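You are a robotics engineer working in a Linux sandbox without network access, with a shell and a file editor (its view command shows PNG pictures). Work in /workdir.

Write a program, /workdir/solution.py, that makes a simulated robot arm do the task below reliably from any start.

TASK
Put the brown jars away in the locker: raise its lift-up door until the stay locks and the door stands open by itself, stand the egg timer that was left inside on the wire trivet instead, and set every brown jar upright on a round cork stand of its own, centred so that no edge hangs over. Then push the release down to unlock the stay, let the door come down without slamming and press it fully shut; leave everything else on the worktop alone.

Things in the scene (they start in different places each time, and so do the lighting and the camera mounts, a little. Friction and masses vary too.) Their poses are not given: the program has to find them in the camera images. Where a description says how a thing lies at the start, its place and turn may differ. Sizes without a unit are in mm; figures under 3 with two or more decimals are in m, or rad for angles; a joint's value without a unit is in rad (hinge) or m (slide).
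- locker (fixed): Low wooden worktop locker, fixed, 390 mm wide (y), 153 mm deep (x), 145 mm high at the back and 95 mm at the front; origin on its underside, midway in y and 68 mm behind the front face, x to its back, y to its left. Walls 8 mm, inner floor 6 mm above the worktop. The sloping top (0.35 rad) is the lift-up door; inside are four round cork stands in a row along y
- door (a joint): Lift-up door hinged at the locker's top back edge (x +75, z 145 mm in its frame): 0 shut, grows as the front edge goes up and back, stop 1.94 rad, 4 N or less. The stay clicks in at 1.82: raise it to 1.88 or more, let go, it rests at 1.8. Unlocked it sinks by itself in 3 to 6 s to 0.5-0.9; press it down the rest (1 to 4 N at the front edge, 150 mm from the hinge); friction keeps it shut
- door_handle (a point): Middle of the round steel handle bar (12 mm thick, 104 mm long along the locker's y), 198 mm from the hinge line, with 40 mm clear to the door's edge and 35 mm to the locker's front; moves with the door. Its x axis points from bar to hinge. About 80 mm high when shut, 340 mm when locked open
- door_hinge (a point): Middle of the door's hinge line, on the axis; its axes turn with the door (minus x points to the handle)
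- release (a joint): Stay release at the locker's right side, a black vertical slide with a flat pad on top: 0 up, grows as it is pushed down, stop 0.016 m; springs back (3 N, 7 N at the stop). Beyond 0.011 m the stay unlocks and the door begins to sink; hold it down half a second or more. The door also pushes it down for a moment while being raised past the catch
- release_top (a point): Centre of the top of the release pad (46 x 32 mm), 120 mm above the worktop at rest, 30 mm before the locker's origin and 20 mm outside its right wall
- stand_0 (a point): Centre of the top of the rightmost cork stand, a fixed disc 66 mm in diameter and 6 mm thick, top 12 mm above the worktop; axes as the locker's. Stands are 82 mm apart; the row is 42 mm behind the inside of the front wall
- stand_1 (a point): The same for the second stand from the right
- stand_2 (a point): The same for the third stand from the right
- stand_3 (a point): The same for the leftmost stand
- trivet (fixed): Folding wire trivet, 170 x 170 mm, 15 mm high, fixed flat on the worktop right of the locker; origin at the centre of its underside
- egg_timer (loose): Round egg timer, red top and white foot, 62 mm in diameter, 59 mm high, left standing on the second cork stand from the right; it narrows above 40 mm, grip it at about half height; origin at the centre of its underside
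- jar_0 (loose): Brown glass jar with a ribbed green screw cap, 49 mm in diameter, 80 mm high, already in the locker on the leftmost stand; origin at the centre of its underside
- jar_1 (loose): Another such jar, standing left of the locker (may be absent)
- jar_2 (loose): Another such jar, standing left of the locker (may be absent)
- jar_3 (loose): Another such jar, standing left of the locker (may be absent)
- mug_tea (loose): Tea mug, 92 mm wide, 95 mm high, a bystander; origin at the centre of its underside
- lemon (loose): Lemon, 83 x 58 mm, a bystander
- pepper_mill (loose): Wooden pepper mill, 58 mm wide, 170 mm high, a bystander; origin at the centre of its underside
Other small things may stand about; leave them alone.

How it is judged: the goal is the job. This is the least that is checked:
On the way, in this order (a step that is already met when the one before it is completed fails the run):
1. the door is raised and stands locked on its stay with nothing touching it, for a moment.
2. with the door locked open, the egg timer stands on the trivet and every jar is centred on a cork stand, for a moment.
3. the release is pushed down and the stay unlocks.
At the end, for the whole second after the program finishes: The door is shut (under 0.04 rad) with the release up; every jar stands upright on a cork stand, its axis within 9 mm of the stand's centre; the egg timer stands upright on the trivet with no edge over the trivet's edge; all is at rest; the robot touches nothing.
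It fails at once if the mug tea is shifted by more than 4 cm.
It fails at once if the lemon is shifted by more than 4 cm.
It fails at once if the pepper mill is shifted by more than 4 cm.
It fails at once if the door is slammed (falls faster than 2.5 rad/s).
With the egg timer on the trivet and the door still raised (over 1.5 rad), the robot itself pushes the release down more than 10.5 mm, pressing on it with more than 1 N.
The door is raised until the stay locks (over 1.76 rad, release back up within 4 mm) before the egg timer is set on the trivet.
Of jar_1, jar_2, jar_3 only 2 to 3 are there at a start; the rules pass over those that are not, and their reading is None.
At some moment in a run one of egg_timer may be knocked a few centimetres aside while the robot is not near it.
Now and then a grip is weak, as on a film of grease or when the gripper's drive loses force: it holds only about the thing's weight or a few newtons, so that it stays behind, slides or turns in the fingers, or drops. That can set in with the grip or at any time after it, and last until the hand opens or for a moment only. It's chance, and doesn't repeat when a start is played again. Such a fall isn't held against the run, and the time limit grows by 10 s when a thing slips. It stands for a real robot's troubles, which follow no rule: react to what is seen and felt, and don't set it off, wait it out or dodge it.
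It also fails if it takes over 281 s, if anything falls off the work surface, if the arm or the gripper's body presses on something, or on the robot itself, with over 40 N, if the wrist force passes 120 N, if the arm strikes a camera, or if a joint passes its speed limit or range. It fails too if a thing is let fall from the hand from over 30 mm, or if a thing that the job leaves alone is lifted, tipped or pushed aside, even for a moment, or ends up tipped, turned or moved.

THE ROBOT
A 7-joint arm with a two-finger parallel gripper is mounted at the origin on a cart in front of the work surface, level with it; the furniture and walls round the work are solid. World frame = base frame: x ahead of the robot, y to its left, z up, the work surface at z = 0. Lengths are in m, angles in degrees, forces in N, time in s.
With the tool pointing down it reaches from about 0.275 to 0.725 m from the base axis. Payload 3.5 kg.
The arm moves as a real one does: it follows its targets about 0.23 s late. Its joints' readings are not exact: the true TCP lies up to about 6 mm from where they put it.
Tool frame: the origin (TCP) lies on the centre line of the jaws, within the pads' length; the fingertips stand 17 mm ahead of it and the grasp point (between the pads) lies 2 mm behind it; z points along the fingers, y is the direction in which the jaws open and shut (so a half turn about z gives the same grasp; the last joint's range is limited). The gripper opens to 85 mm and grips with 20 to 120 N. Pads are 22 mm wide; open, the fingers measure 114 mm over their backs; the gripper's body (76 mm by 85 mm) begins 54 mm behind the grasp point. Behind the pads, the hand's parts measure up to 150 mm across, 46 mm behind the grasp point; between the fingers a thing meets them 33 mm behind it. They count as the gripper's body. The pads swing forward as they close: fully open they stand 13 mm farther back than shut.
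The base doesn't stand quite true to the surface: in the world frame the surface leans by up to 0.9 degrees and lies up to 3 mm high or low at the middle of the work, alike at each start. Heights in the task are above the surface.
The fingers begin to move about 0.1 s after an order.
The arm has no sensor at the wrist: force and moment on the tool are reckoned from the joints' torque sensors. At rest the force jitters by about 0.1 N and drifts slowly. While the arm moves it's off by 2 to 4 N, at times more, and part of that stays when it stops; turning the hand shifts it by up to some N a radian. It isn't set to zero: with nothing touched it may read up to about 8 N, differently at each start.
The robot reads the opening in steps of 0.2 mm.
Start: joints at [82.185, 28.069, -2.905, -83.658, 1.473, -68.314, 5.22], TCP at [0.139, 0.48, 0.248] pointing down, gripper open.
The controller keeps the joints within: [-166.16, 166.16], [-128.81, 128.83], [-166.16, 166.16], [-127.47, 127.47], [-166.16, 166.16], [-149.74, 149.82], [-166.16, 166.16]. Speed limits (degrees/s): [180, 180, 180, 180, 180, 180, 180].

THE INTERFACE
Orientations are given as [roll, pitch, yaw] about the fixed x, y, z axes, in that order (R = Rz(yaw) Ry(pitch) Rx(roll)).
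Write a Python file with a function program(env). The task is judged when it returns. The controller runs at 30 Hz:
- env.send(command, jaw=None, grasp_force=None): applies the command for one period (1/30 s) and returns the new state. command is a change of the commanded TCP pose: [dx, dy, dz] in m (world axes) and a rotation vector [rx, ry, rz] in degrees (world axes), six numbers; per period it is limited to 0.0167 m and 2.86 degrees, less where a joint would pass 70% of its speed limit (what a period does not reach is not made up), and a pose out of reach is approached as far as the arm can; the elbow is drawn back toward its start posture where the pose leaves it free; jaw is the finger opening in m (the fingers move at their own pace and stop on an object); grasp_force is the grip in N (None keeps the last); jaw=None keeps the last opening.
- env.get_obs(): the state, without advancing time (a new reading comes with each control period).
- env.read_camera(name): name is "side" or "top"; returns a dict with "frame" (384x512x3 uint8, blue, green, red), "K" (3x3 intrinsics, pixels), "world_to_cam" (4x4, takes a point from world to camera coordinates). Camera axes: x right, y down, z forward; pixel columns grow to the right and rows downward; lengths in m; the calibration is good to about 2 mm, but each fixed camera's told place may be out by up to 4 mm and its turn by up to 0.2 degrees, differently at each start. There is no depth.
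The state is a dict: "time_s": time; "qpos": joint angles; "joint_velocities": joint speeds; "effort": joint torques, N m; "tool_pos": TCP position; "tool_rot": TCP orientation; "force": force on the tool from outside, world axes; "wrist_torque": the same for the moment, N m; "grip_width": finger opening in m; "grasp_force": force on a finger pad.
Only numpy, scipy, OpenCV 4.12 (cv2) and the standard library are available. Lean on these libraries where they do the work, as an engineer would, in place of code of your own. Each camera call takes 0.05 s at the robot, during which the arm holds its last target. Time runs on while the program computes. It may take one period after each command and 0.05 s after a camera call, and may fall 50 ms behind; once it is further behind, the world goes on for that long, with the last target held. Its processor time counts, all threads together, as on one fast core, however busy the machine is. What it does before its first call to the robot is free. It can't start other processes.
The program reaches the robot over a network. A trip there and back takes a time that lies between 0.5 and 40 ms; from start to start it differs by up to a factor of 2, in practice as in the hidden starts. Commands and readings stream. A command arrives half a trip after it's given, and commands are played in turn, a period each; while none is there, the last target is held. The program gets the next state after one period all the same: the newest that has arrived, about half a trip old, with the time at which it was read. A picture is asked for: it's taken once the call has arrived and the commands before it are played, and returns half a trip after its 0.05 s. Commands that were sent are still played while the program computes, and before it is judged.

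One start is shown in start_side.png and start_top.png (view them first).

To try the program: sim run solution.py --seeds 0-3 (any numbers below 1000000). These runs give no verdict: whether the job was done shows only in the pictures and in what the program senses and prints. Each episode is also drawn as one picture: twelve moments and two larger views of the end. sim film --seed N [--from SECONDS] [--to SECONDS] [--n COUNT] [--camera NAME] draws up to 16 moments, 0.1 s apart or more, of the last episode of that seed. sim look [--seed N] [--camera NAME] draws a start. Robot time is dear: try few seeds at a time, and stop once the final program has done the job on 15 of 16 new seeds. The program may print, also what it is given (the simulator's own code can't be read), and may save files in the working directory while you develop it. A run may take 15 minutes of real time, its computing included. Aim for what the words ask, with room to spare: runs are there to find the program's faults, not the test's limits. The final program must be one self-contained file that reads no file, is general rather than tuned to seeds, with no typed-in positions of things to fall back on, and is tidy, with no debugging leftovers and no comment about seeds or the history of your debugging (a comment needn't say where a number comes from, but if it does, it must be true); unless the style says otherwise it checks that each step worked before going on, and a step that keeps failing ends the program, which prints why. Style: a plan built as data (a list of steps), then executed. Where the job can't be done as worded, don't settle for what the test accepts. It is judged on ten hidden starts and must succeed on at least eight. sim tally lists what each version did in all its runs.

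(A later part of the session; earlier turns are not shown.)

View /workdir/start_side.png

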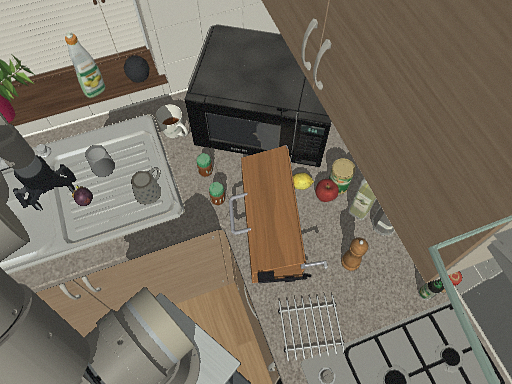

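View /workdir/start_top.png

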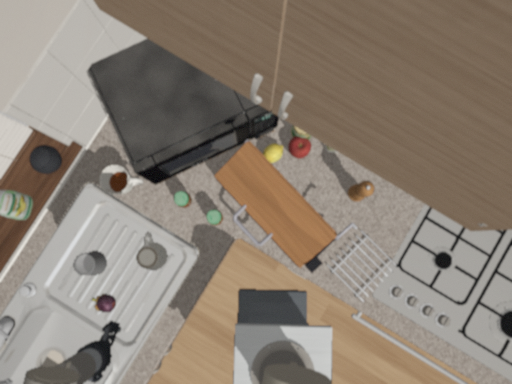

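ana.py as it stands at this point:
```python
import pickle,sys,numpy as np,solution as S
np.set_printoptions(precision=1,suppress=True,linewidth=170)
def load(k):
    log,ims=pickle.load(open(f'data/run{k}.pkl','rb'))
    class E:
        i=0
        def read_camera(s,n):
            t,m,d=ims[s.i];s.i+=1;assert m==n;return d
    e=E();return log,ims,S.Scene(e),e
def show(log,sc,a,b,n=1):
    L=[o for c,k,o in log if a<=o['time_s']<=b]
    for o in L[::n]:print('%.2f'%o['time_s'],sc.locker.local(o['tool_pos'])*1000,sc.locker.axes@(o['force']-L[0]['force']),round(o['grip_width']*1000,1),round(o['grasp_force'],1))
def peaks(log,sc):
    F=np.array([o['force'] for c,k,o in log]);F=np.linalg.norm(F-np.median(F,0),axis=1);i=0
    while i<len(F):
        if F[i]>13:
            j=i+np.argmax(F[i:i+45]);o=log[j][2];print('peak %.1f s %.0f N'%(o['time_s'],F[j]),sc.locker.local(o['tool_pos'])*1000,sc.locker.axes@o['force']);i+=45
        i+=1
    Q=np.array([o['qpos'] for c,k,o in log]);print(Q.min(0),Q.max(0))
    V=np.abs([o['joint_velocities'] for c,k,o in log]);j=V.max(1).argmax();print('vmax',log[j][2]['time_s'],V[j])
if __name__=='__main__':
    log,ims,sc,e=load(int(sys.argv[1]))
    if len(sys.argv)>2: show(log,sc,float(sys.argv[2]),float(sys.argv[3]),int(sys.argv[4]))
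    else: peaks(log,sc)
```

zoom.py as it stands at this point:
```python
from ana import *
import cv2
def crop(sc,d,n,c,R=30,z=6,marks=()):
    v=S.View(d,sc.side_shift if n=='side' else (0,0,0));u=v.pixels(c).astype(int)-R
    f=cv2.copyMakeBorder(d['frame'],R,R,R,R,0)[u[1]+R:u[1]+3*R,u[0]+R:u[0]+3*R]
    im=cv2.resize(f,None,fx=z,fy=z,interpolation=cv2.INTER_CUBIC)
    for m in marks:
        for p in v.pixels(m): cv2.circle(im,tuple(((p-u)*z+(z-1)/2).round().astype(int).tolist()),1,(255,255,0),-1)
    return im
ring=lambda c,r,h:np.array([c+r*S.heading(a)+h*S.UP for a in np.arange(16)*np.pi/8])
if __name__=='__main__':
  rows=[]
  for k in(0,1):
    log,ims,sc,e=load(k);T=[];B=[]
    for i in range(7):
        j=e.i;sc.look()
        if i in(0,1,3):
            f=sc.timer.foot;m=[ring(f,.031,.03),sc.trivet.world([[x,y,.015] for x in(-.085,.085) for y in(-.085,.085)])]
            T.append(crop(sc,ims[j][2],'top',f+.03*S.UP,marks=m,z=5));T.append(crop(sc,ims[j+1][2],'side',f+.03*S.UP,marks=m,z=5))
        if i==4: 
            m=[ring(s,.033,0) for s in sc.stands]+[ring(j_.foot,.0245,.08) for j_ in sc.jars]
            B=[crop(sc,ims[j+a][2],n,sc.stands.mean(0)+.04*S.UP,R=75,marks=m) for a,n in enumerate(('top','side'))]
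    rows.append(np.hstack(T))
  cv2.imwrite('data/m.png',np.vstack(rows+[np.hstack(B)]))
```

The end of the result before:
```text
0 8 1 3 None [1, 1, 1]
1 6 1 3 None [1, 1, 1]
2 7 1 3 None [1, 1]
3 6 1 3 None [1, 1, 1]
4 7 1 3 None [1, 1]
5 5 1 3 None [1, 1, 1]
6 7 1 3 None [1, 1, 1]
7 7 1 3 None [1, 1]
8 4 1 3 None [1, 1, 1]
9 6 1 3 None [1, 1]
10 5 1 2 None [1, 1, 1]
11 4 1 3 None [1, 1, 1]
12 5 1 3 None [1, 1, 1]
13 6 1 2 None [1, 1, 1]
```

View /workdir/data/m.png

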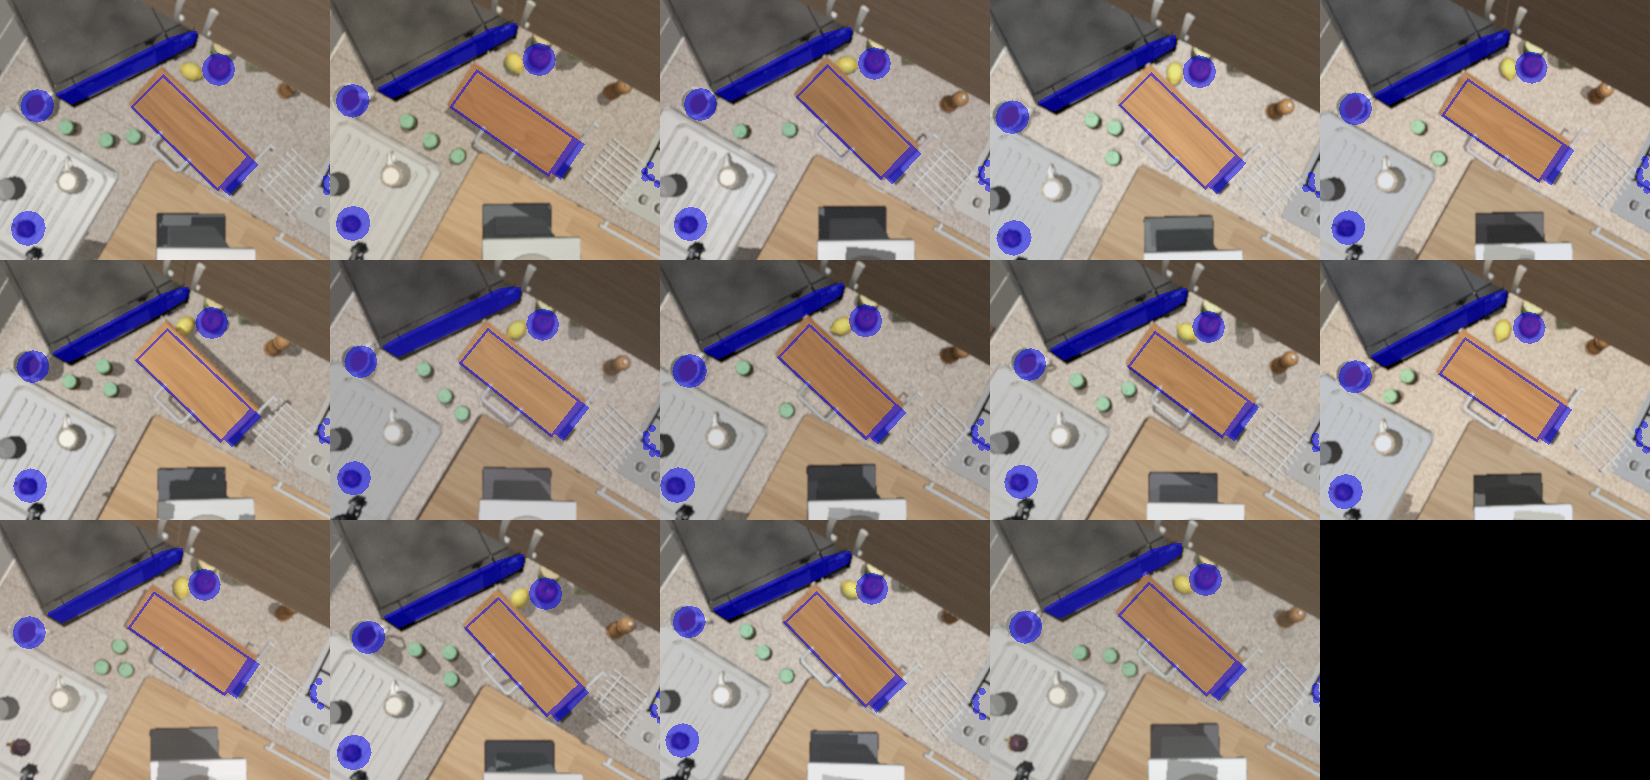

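```bash
cd /workdir; cat > mis2.py <<'E'

def _program(env):
    r=Robot(env);arm=r.arm;sc=r.scene;plan=build_plan(r)
    mode='A' if len(sc.jars)==2 else 'B' if sc.locker.yaw<-.7 else 'C'
    print('mode',mode)
    out=lambda:sorted([j for j in sc.jars if j.upright and not sc.inside(j.foot)],key=lambda j:distance(j.foot,sc.stands[2]))
    def drop(j,a,b):
        g,pick,place=plan_transfer(sc,j,sc.stands[2],j.kind.grip)
        r.pick_up(j.kind,pick)
        arm.move(r.at_locker(a),hand_rotation(sc.locker.yaw));arm.held_width=None
        arm.move(r.at_locker(b),jaw=.085);r.withdraw_and_look()
    try:
        if mode=='A':
            for s in plan[:2]:execute(r,s)
            drop(out()[0],[-.048,0,.205],[-.046,0,.205])
            for s in plan[2:4]:execute(r,s)
        if mode=='B':
            execute(r,plan[0])
            drop(sc.timer,[0.0,-.252,.205],[0.001,-.252,.205])
            execute(r,plan[1])
        if mode=='C':
            st=arm.step;done=[]
            def step(*a,**k):
                if arm.held_width and arm.target[2]>.27 and not done: done.append(1);arm.held_width=None;st(jaw=.04);raise Trouble('staged loss of the handle')
                st(*a,**k)
            arm.step=step
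            execute(r,plan[0])
            drop(out()[0],[-.088,.15,.205],[-.089,.15,.205])
            for i in range(2):
                j=[j for j in sc.jars if not j.upright]
                if not j:break
                try:r.stand_up(j[0],sc.locker.world([[x,y,0] for y in (0.12,0.15,0.09) for x in (-0.15,-0.18)]),np.radians(110))
                except Trouble as e:print(e)
                r.withdraw_and_look()
    except (Failure,Trouble) as e:print('STOP',e)
E
cat solution.py devtail.py mis2.py > dev.py; time sim run dev.py --seeds 0,1,5
```

```text
seed 0: ran (34.59 s, 0.12 s of it while the program computed)
  peaks (forces smoothed over 0.04 s; joint_speed as a share of its limit): {'wrist_N': 19.57, 'joint_speed': 0.35}
  printed:
         door 0.00 jars [([-254.8, 290.2], 1), ([-128.5, 117.3], 1), ([-196.4, 170.9], 1)] timer None
    mode B
      0.3 s  raise the door until the stay locks (try 1)
         width 11.1 32
         offset [-2.8, 0.8, 0.0] -> [0.7, 0.8, 0.0]
         door 1.86 jars [([-18.2, 124.0], 1), ([-254.9, 290.1], 1), ([-128.6, 117.2], 1), ([-196.5, 171.0], 1)] timer ([-13.9, -51.1], [-135.9, 311.9], 1)
         width 58.6 45
         door 1.83 jars [([-18.3, 123.9], 1), ([-254.8, 290.2], 1), ([-128.6, 117.2], 1), ([-196.5, 170.8], 1)] timer None
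     28.2 s  stand the egg timer on the trivet (try 1)
             the egg timer is not to be seen
         door 1.83 jars [([-18.2, 123.9], 1), ([-254.9, 290.1], 1), ([-128.5, 117.3], 1), ([-196.4, 170.7], 1)] timer None
     29.0 s  stand the egg timer on the trivet (try 2)
             the egg timer is not to be seen
         door 1.83 jars [([-18.2, 123.9], 1), ([-254.9, 290.1], 1), ([-128.5, 117.3], 1), ([-196.4, 170.7], 1)] timer None
     29.9 s  stand the egg timer on the trivet (try 3)
             the egg timer is not to be seen
         door 1.83 jars [([-18.0, 123.9], 1), ([-254.8, 290.2], 1), ([-128.6, 117.2], 1), ([-196.4, 170.9], 1)] timer None
     30.7 s  stand the egg timer on the trivet (try 4)
             the egg timer is not to be seen
         door 1.83 jars [([-18.0, 123.9], 1), ([-254.9, 290.1], 1), ([-128.5, 117.3], 1), ([-196.4, 170.7], 1)] timer None
     31.6 s  stand the egg timer on the trivet (try 5)
             the egg timer is not to be seen
         door 1.83 jars [([-18.2, 123.8], 1), ([-254.8, 290.2], 1), ([-128.6, 117.2], 1), ([-196.5, 171.0], 1)] timer None
     32.4 s  stand the egg timer on the trivet (try 6)
             the egg timer is not to be seen
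         door 1.83 jars [([-18.1, 124.0], 1), ([-254.9, 290.1], 1), ([-128.6, 117.2], 1), ([-196.5, 170.8], 1)] timer None
    STOP could not stand the egg timer on the trivet in 6 tries
    saved 3 wall 148
seed 1: ran (87.65 s, 0.05 s of it while the program computed)
  peaks (forces smoothed over 0.04 s; joint_speed as a share of its limit): {'wrist_N': 28.86, 'joint_speed': 0.44}
  printed:
         door 0.00 jars [([-181.8, 271.5], 1), ([-188.9, 176.4], 1), ([-178.6, 79.3], 1)] timer None
    mode C
      0.3 s  raise the door until the stay locks (try 1)
         width 11.1 32
         offset [4.2, 0.0, 0.0] -> [7.5, 0.0, 0.0]
             staged loss of the handle
         door 0.87 jars [([-181.8, 271.5], 1), ([-188.8, 176.4], 1), ([-178.5, 79.2], 1)] timer None
     12.2 s  raise the door until the stay locks (try 2)
         door 0.84 jars [([-181.8, 271.5], 1), ([-188.8, 176.4], 1), ([-178.5, 79.2], 1)] timer None
         door 0.84 jars [([-181.8, 271.4], 1), ([-188.8, 176.4], 1), ([-178.5, 79.2], 1)] timer None
         width 11.1 32
         offset [7.5, 0.0, 0.0] -> [7.7, 0.0, 0.0]
         door 1.83 jars [([-15.2, 125.0], 1), ([-181.8, 271.4], 1), ([-188.8, 176.4], 1), ([-178.5, 79.2], 1)] timer ([-24.0, -31.0], [131.3, -341.2], 1)
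         width 45.8 44
         door 1.83 jars [([-15.2, 125.0], 1), ([-178.5, 274.5], 1), ([-152.5, 230.6], 'lying -160'), ([-169.8, 4.0], 'lying 128')] timer ([-24.4, -82.6], [126.4, -289.8], 1)
         gap 9.3 [(56, 0, 75.0), (-4, 0, 75.0)]
         width 45.5 42
         touch at z 28.6 aim 16.5
         door 1.83 jars [([-15.2, 125.0], 1), ([-178.5, 274.5], 1), ([-109.6, 139.6], 'lying 133')] timer ([-24.4, -82.7], [126.4, -289.6], 1)
         width 46.1 41
         touch at z 63.9 aim 49.0
         door 1.83 jars [([-15.2, 125.0], 1), ([-178.5, 274.5], 1), ([-145.8, 141.4], 1)] timer ([-24.4, -82.7], [126.4, -289.6], 1)
    saved 4 wall 349
seed 5: ran (150.72 s, 0.12 s of it while the program computed)
  peaks (forces smoothed over 0.04 s; joint_speed as a share of its limit): {'wrist_N': 28.01, 'joint_speed': 0.45}
  printed:
         door 0.00 jars [([-141.9, 229.1], 1), ([-187.7, 116.5], 1)] timer None
    mode A
      0.3 s  raise the door until the stay locks (try 1)
         width 11.1 32
         offset [0.4, 2.4, 0.0] -> [3.8, 2.4, 0.0]
         door 1.86 jars [([-18.2, 120.6], 1), ([-141.9, 229.1], 1), ([-187.7, 116.5], 1)] timer ([-21.1, -27.8], [132.9, -326.1], 1)
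     16.9 s  stand the egg timer on the trivet (try 1)
         gap 2.3 [(0, 5, 85.0), (0, 5, 71.0)]
         width 58.8 45
         touch at z 46.5 aim 35.0
         door 1.86 jars [([-18.2, 120.6], 1), ([-141.9, 229.1], 1), ([-187.6, 116.2], 1)] timer ([137.0, -334.1], [-56.4, -38.0], 1)
     34.0 s  stand the egg timer on the trivet (try 2)
         gap 31.5 [(0, 0, 85.0), (0, 0, 71.0)]
         width 58.6 45
         touch at z 46.6 aim 35.0
         door 1.86 jars [([-18.2, 120.6], 1), ([-141.9, 229.1], 1), ([-187.7, 116.3], 1)] timer ([78.2, -356.8], [-0.2, -9.3], 1)
         width 45.8 43
         door 1.86 jars [([-18.2, 120.6], 1), ([-3.1, -28.6], 'lying -28'), ([-141.9, 229.1], 1)] timer ([78.3, -356.8], [-0.3, -9.2], 1)
     61.0 s  have 2 jars centred on stands (try 1)
         gap 5.7 [(0, 0, 75.0), (-10, 0, 58.0)]
         width 46.0 43
             the grip went weak
         door 1.86 jars [([-18.1, 120.4], 1), ([-3.2, -28.1], 'lying -29'), ([-142.4, 227.1], 1)] timer ([78.3, -356.8], [-0.4, -9.3], 1)
     71.3 s  have 2 jars centred on stands (try 2)
         gap 6.0 [(0, 0, 75.0), (-10, 0, 58.0)]
         width 46.0 43
         touch at z 69.8 aim 58.0
         door 1.86 jars [([-18.2, 120.6], 1), ([-3.1, -28.4], 'lying -28'), ([-20.0, 42.3], 1)] timer ([78.2, -356.8], [-0.2, -9.3], 1)
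         offset [3.8, 2.4, 0.0] -> [3.8, 1.2, 0.0]
     85.5 s  have 3 jars centred on stands (try 1)
         gap 1.3 [(6, 10, 75.0), (174, 10, 75.0)]
         touch at z 55.3 aim 40.5
             a finger landed on the jar or beside it
         door 1.86 jars [([-18.2, 120.6], 1), ([-3.2, -28.2], 'lying -29'), ([-20.0, 42.6], 1)] timer ([78.3, -356.8], [-0.3, -9.2], 1)
     93.3 s  have 3 jars centred on stands (try 2)
         gap 1.6 [(6, 10, 75.0), (174, 10, 75.0)]
         width 46.0 41
         touch at z 32.6 aim 16.5
         door 1.86 jars [([-18.2, 120.6], 1), ([-19.9, 42.9], 1), ([-108.6, 115.2], 'lying 138')] timer ([78.2, -356.8], [-0.2, -9.3], 1)
    112.6 s  have 3 jars centred on stands (try 3)
         width 46.1 42
         touch at z 61.1 aim 49.0
         door 1.86 jars [([-18.2, 120.6], 1), ([-19.9, 42.8], 1), ([-142.3, 114.2], 1)] timer ([78.2, -356.8], [-0.2, -9.3], 1)
    135.1 s  have 3 jars centred on stands (try 4)
         gap 8.9 [(0, 0, 75.0), (0, 0, 58.0)]
         width 46.0 43
         touch at z 69.0 aim 58.0
         door 1.86 jars [([-18.2, 120.6], 1), ([-20.0, 42.8], 1), ([-20.1, -40.5], 1)] timer ([78.2, -356.8], [-0.2, -9.3], 1)
         offset [3.8, 1.2, 0.0] -> [3.8, 0.9, 0.0]
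    saved 5 wall 644
seed 0 drawn, picture: /workdir/pics/film_22_0.png
seed 1 drawn, picture: /workdir/pics/film_22_1.png
seed 5 drawn, picture: /workdir/pics/film_22_5.png
3 run

real	11m21.022s
user	0m0.079s
sys	0m0.023s
```

```bash
cd /workdir; python3 ana.py 5; python3 ana.py 4;  python3 - <<'E'
from zoom import *
R=[]
for k in(3,4):
  log,ims,sc,e=load(k);j=len(ims)-2
  R.append(np.hstack([crop(sc,ims[j+a][2],n,sc.locker.world([0,-.05,0]),R=130,z=3) for a,n in enumerate(('top','side'))]))
cv2.imwrite('data/m.png',np.vstack(R))
E
python3 ana.py 5 63.5 69 5; python3 ana.py 5 87 90.5 4
```

View /workdir/data/m.png

View /workdir/pics/film_22_5.png

```text
peak 9.4 s 18 N [-69.5   1.2 278.6] [-9.1 -8.   4.9]
peak 10.6 s 19 N [ 12.4   0.2 336.4] [-10.1  -7.3   6.7]
peak 22.5 s 18 N [-17.4 -24.9  44.4] [ 4.  -1.7 17.1]
peak 28.8 s 29 N [  81.2 -363.9   46.4] [ 2.5 -1.2 27.9]
peak 41.4 s 20 N [ 141.  -331.7   47.2] [ 6.6 -1.  18.7]
peak 46.5 s 29 N [  80.8 -363.6   46.5] [ 3.3 -1.2 28.2]
peak 56.6 s 33 N [-184.2  119.    58.4] [ 4.9 -5.5 31.8]
peak 65.8 s 36 N [-138.7  231.6   58.3] [ 4.2 -3.5 35.2]
peak 76.1 s 36 N [-139.1  229.6   58.2] [ 3.6 -2.4 34.6]
peak 81.8 s 25 N [-14.4  43.6  69.7] [ 1.8 -6.4 22.8]
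peak 98.7 s 15 N [ 39.9 -22.9  40.7] [ 3.2 -3.7 13.7]
peak 125.1 s 14 N [-285.5  137.3  203.6] [-4.4 -6.5 -7.7]
peak 129.3 s 15 N [-143.   120.8   61. ] [-3.2 -6.5 10. ]
peak 139.9 s 46 N [-138.3  114.5   57. ] [ 3.1 -4.5 45.3]
peak 145.8 s 24 N [-13.7 -40.5  68.9] [ 2.9 -3.4 22.8]
[ -25.4    4.9  -30.7 -117.4  -46.6  -79.1 -113.2] [ 92.4  73.4  21.3 -56.7  11.9 -28.3 131.8]
vmax 110.675 [28.5  2.8 12.6  0.   1.   2.1 80. ]
peak 5.2 s 17 N [-104.9    0.4   78.5] [14.5 -6.8  2.9]
peak 8.6 s 21 N [-93.9  -0.7 225.5] [ 15.5  -6.  -12.3]
peak 21.1 s 31 N [ -41.  -109.8  129.5] [-16.   -7.7  26.1]
peak 30.9 s 25 N [-92.   -0.7 226.6] [ 18.4  -6.3 -14.5]
peak 31.0 s 21 N [-87.2  -0.8 235.4] [ 14.6  -7.1 -13. ]
peak 32.9 s 13 N [ 24.2  -2.3 330.7] [-11.4 -12.8   4.4]
peak 45.1 s 24 N [-171.    79.7   58. ] [-11.2  -4.4  20.8]
peak 54.0 s 19 N [-167.9  196.9   28.6] [ -3.8 -10.3  17.2]
peak 60.5 s 20 N [-142.3  150.7   28.5] [-8.5 -8.3 17.5]
peak 80.6 s 17 N [-140.1  146.7   63.8] [-4.3  2.9 13.1]
[  15.4   16.2  -21.7 -104.8  -43.   -79.1  -56. ] [ 82.2  70.9  12.  -65.3  11.5 -38.8 135.2]
vmax 11.05 [36.6  4.8  5.7  3.   8.1  4.8 78.7]
63.50 [-139.1  231.9  102.8] [0. 0. 0.] 75.0 0.0
63.67 [-138.   231.7  101.6] [ 0.3 -0.4 -0.6] 75.0 0.0
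63.83 [-138.6  231.9   98.8] [ 0.1 -0.6 -0.7] 75.0 0.0
64.00 [-138.7  231.6   94.6] [ 0.4  0.9 -0.7] 75.0 0.0
64.17 [-138.7  231.6   90.5] [-0.2 -0.3 -1.2] 75.0 0.0
64.33 [-138.7  231.6   86.4] [ 0.3 -0.2 -0.8] 75.0 0.0
64.50 [-138.7  231.6   82.3] [-0.   0.4 -0.4] 75.0 0.0
64.67 [-138.7  231.6   78.1] [ 0.1  0.9 -0.2] 75.0 0.0
64.83 [-138.7  231.6   74. ] [ 0.4  1.2 -0.3] 75.0 0.0
65.00 [-138.8  231.6   69.9] [0.4 1.4 0.4] 75.0 0.0
65.17 [-138.8  231.6   65.8] [2.  1.9 0.2] 75.0 0.0
65.33 [-138.8  231.6   61.7] [ 1.7  1.2 -0.5] 75.0 0.0
65.50 [-138.8  231.4   58.7] [ 2.1  0.8 -1.1] 75.0 0.0
65.67 [-138.7  231.6   58.3] [ 1.6  0.8 -0.9] 60.9 0.0
65.83 [-138.5  232.    58.5] [1.  0.9 5.6] 46.0 42.5
66.00 [-138.6  231.9   58.1] [1.  1.7 3.2] 45.8 42.6
66.17 [-139.1  231.1   57.5] [ 1.4  1.4 -1.3] 47.0 6.3
66.33 [-138.8  231.5   61.3] [ 2.   0.9 -2.1] 47.0 5.9
66.50 [-139.   232.    59.7] [ 1.3  0.5 -1.4] 47.0 6.1
66.67 [-138.8  232.    58.3] [ 1.4  0.3 -1.5] 47.0 6.2
66.83 [-138.8  231.6   57.7] [ 0.8  0.8 -2.1] 47.0 6.3
67.00 [-138.7  231.6   56.7] [ 1.2  0.5 -1.8] 47.0 6.4
67.17 [-138.8  231.6   54.8] [ 1.   0.2 -1.2] 47.0 6.2
67.33 [-138.8  231.6   52.8] [ 1.   0.4 -1.2] 47.0 6.2
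67.50 [-138.8  231.6   50.9] [ 1.1  0.6 -1. ] 47.0 6.2
67.67 [-138.8  231.6   49. ] [ 0.9  0.5 -0.4] 47.0 6.2
67.83 [-138.8  231.6   47. ] [ 1.   0.3 -0.4] 47.0 6.2
68.00 [-138.8  231.5   46.3] [ 1.   0.4 -0.9] 47.5 0.7
68.17 [-138.8  231.5   46.1] [ 1.1  0.4 -1.1] 70.9 0.0
68.33 [-138.8  231.5   46. ] [ 1.1  0.2 -1. ] 75.0 0.0
68.50 [-138.8  231.5   45.9] [ 0.8 -0.1 -1. ] 75.0 0.0
68.67 [-139.6  229.8   47.6] [ 1.  -0.7 -2.2] 75.0 0.0
68.83 [-138.9  230.    69.7] [ 0.9  0.9 -2.2] 75.0 0.0
69.00 [-138.1  231.2  106.8] [ 1.1  1.  -4.3] 75.0 0.0
87.02 [-61.6   1.1 221.7] [0. 0. 0.] 75.0 0.0
87.15 [-30.1 -11.5 214. ] [-0.3  0.2  0.1] 75.0 0.0
87.28 [ -6.6 -21.6 208.8] [-0.1 -0.8 -0.5] 75.0 0.0
87.42 [  5.1 -25.5 205.7] [-0.5 -1.9  0.6] 75.0 0.0
87.55 [ 11.1 -23.8 203.6] [ 0.4 -1.4  0.7] 75.0 0.0
87.68 [  9.3 -25.7 203. ] [-2.5 -1.9 -0.1] 75.0 0.0
87.82 [ 11.4 -23.9 198.2] [-2.4 -1.9  2. ] 75.0 0.0
87.95 [ 15.6 -23.  181.5] [-2.5  0.   1.3] 75.0 0.0
88.08 [ 21.2 -23.1 154.9] [-0.2 -1.   0.7] 75.0 0.0
88.22 [ 25.9 -22.6 125.3] [-1.1 -2.4  0.8] 75.0 0.0
88.35 [ 29.6 -22.8 101. ] [-1.5 -1.2  1.1] 75.0 0.0
88.48 [ 31.5 -23.1  88.1] [-3.  -0.1  0. ] 75.0 0.0
88.62 [ 32.6 -22.9  84.8] [-1.9  0.1  1.2] 75.0 0.0
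88.75 [ 32.8 -22.8  83.5] [-1.8  0.4  1. ] 75.0 0.0
88.88 [ 33.  -22.9  81.5] [-1.3  0.5  1.4] 75.0 0.0
89.02 [ 33.3 -23.1  78.2] [-1.  -0.3  1.4] 75.0 0.0
89.15 [ 33.8 -23.2  74.9] [-1.3  0.2  1.5] 75.0 0.0
89.28 [ 34.4 -23.2  71.7] [-1.7  0.2  1.7] 75.0 0.0
89.42 [ 35.  -23.2  68.4] [-0.9 -0.2  1.4] 75.0 0.0
89.55 [ 35.5 -23.1  65.2] [-1.7 -0.5  1.6] 75.0 0.0
89.68 [ 36.  -23.   61.9] [-2.3 -0.6  2. ] 75.0 0.0
89.82 [ 36.6 -23.   58.7] [-2.  -0.7  2.3] 75.0 0.0
89.95 [ 37.7 -22.8  55.9] [-1.2 -1.5  9.1] 75.0 0.0
90.08 [ 37.2 -23.3  52.1] [ 0.4 -0.2  1.7] 75.0 0.0
90.22 [ 36.4 -23.7  53.4] [-0.7 -0.9  0. ] 75.0 0.0
90.35 [ 33.9 -23.7  64.2] [-1.5 -0.1 -0.7] 75.0 0.0
90.48 [ 30.4 -24.3  86.2] [-0.4 -0.9 -0.4] 75.0 0.0
```

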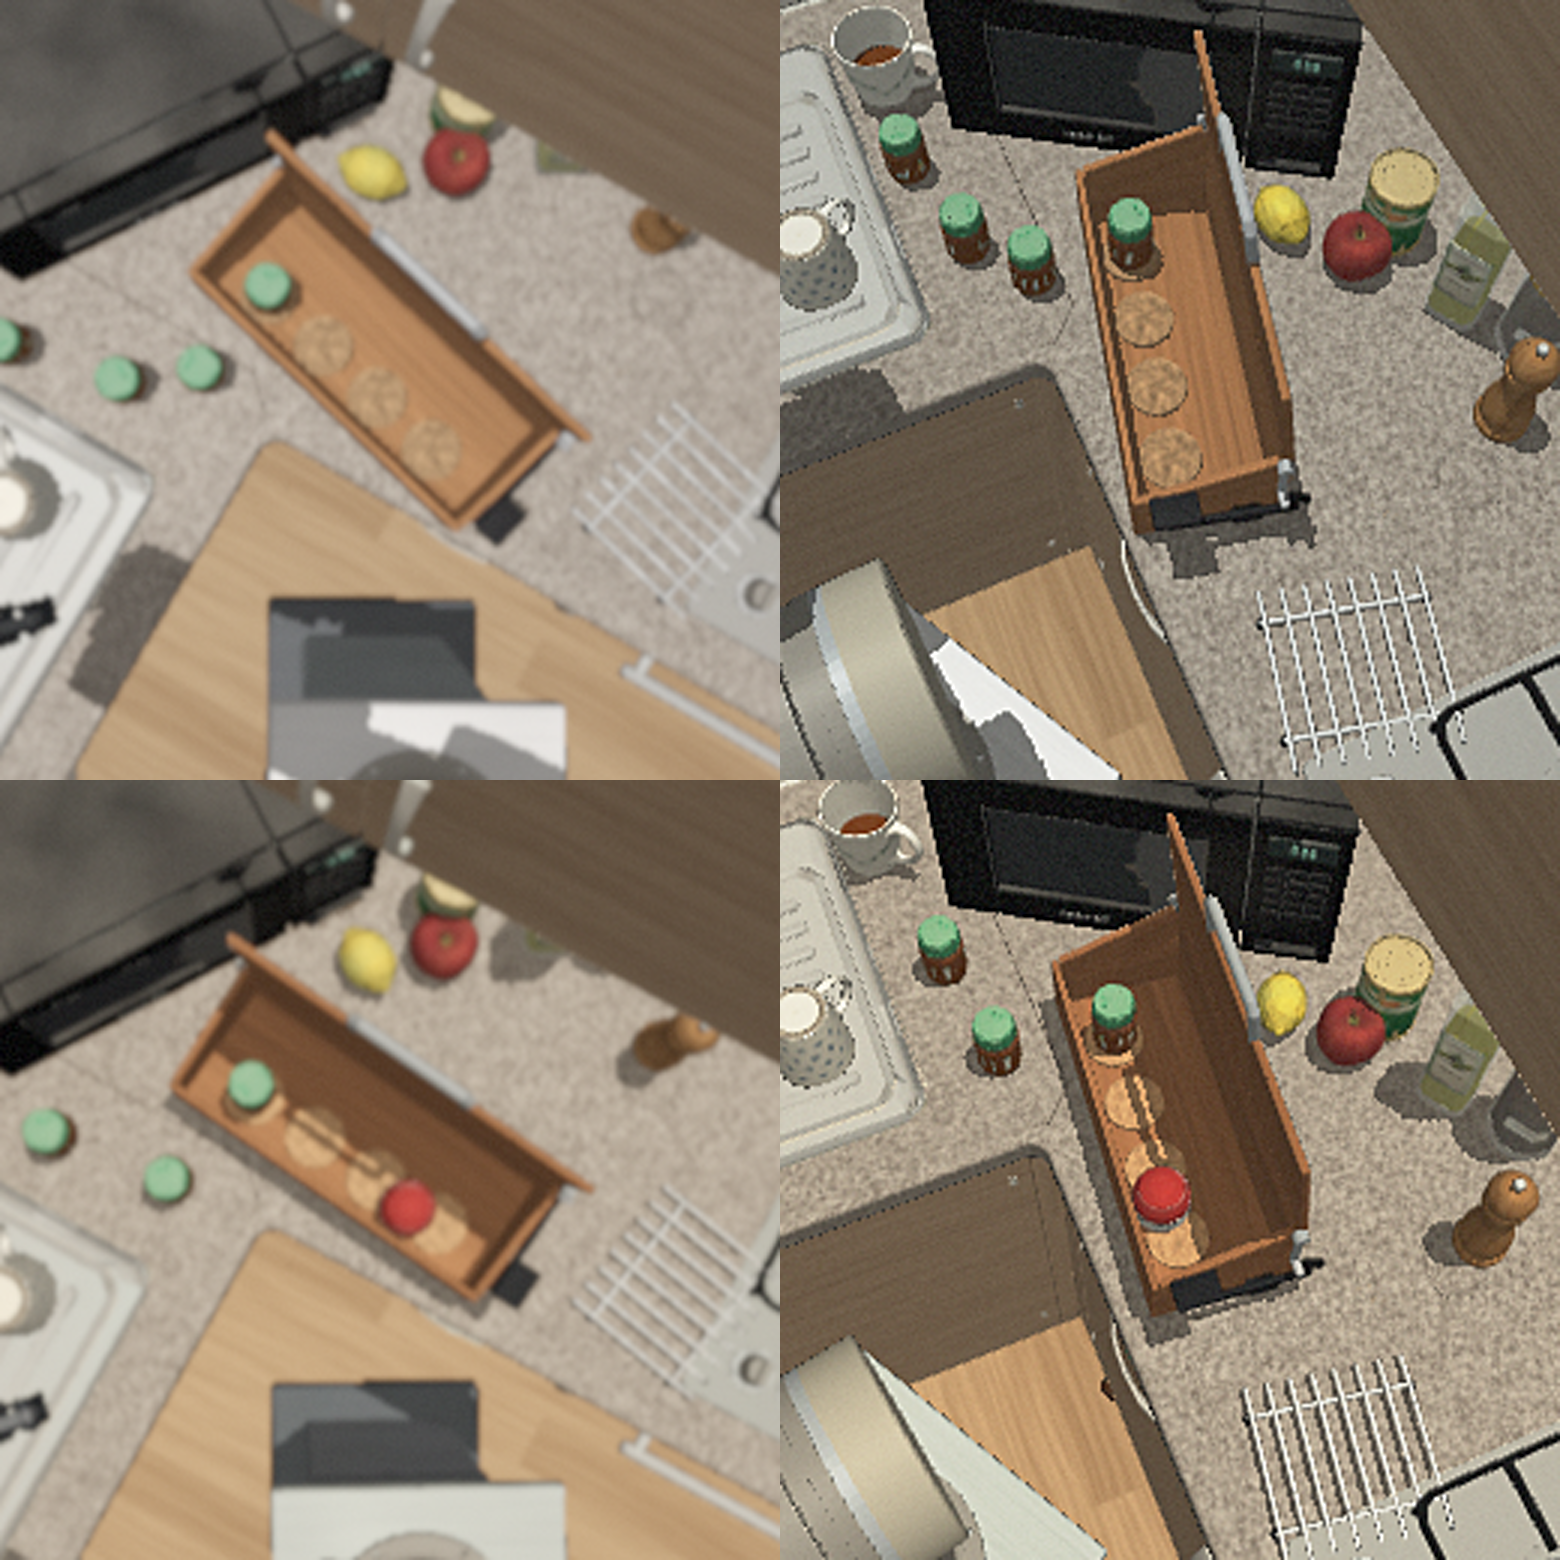

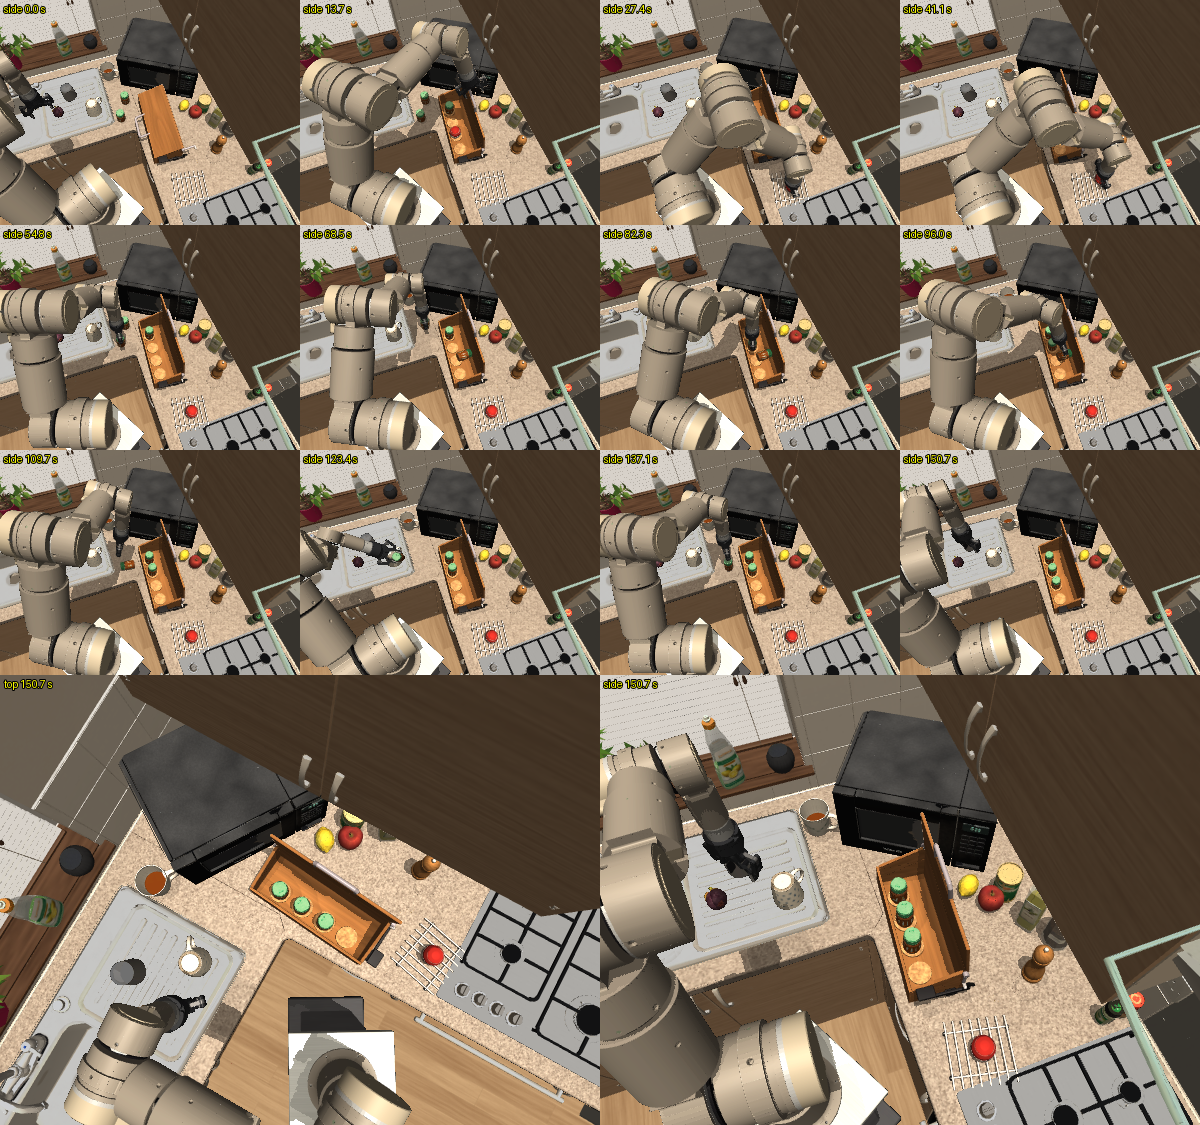

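```bash
cd /workdir; python3 - <<'E'
from zoom import *
mm=lambda x:np.round(np.array(x)*1000,1).tolist()
for k in (0,1,5):
    log,ims,sc,e=load(k)
    for i in range(4):
        j=e.i;sc.look();side=S.View(ims[j+1][2],sc.side_shift)
        u=side.pixels(sc.timer.foot+.042*S.UP)
        b=min(S.blobs(side.crimson>1.3*sc.wood,30,3),key=lambda b:np.linalg.norm(b.mean(0)-u))
        f=sc.standing(S.TIMER,side,b.mean(0)).foot
        print(k,mm(sc.trivet.local(sc.timer.foot)[:2]),mm(sc.trivet.local(f)[:2]),len(b))
log,ims,sc,e=load(1);sc.look()
for x in(-.029,-.018,0,.015,.03,.046):
    row=[]
    for y in(-.11,-.08,-.04,0,.02,.04):
        sc.timer=S.Thing(S.TIMER,sc.locker.world([x,y,.012]),S.UP)
        g,p,q=S.plan_transfer(sc,sc.timer,sc.trivet.world([0,0,.015]),.032)
        row.append('%5.1f y%3d l%2d o%d'%(g*1000,round(np.degrees(p.yaw-sc.locker.yaw)),round(np.degrees(p.lean)),round(p.opening*1000)))
    print(x,' | '.join(row))
E
```

```text
0 [-135.9, 311.9] [-136.5, 303.3] 284
0 [-1.1, 7.6] [-2.0, -1.9] 367
0 [-1.3, 7.4] [-1.7, -1.9] 369
0 [46.7, -18.9] [45.6, -26.9] 380
1 [131.4, -341.3] [131.3, -330.6] 266
1 [1.2, -9.2] [1.8, 1.3] 353
1 [-2.4, 37.0] [-1.2, 47.0] 369
1 [-2.6, 36.7] [-1.2, 47.0] 369
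5 [132.9, -326.1] [132.9, -316.3] 280
5 [-56.4, -38.0] [-58.1, -28.2] 365
5 [-0.2, -9.3] [-2.0, 1.7] 377
5 [-0.3, -9.2] [-1.9, 1.8] 376
-0.029   5.0 y  0 l 0 o76 |   5.0 y  0 l 0 o85 |   5.0 y  0 l 0 o85 |   5.0 y  0 l 0 o85 |   5.0 y  0 l 0 o85 |  -1.5 y 10 l 5 o85
-0.018   2.0 y  0 l 5 o85 |   2.3 y  0 l 5 o85 |   2.3 y  0 l 5 o85 |   2.3 y  0 l 5 o85 |   2.3 y  0 l 5 o85 |   0.7 y 20 l 5 o85
0   6.0 y-20 l 5 o85 |   9.3 y  0 l 5 o85 |   9.3 y  0 l 5 o85 |   9.3 y  0 l 5 o85 |   6.1 y  0 l 5 o85 |   6.4 y-30 l 5 o85
0.015   5.2 y 30 l 5 o85 |  15.6 y  0 l10 o85 |  15.6 y  0 l10 o85 |  15.6 y  0 l10 o85 |  10.0 y  0 l10 o85 |   8.0 y-20 l10 o85
0.03   7.0 y-20 l10 o85 |  10.6 y  0 l10 o85 |  10.6 y  0 l10 o85 |  10.6 y  0 l10 o85 |  10.6 y  0 l10 o85 |   9.7 y-10 l10 o85
0.046   4.5 y-10 l15 o85 |   7.0 y  0 l15 o85 |   7.0 y  0 l15 o85 |   7.0 y  0 l15 o85 |   7.0 y  0 l15 o85 |   7.0 y  0 l15 o85
```

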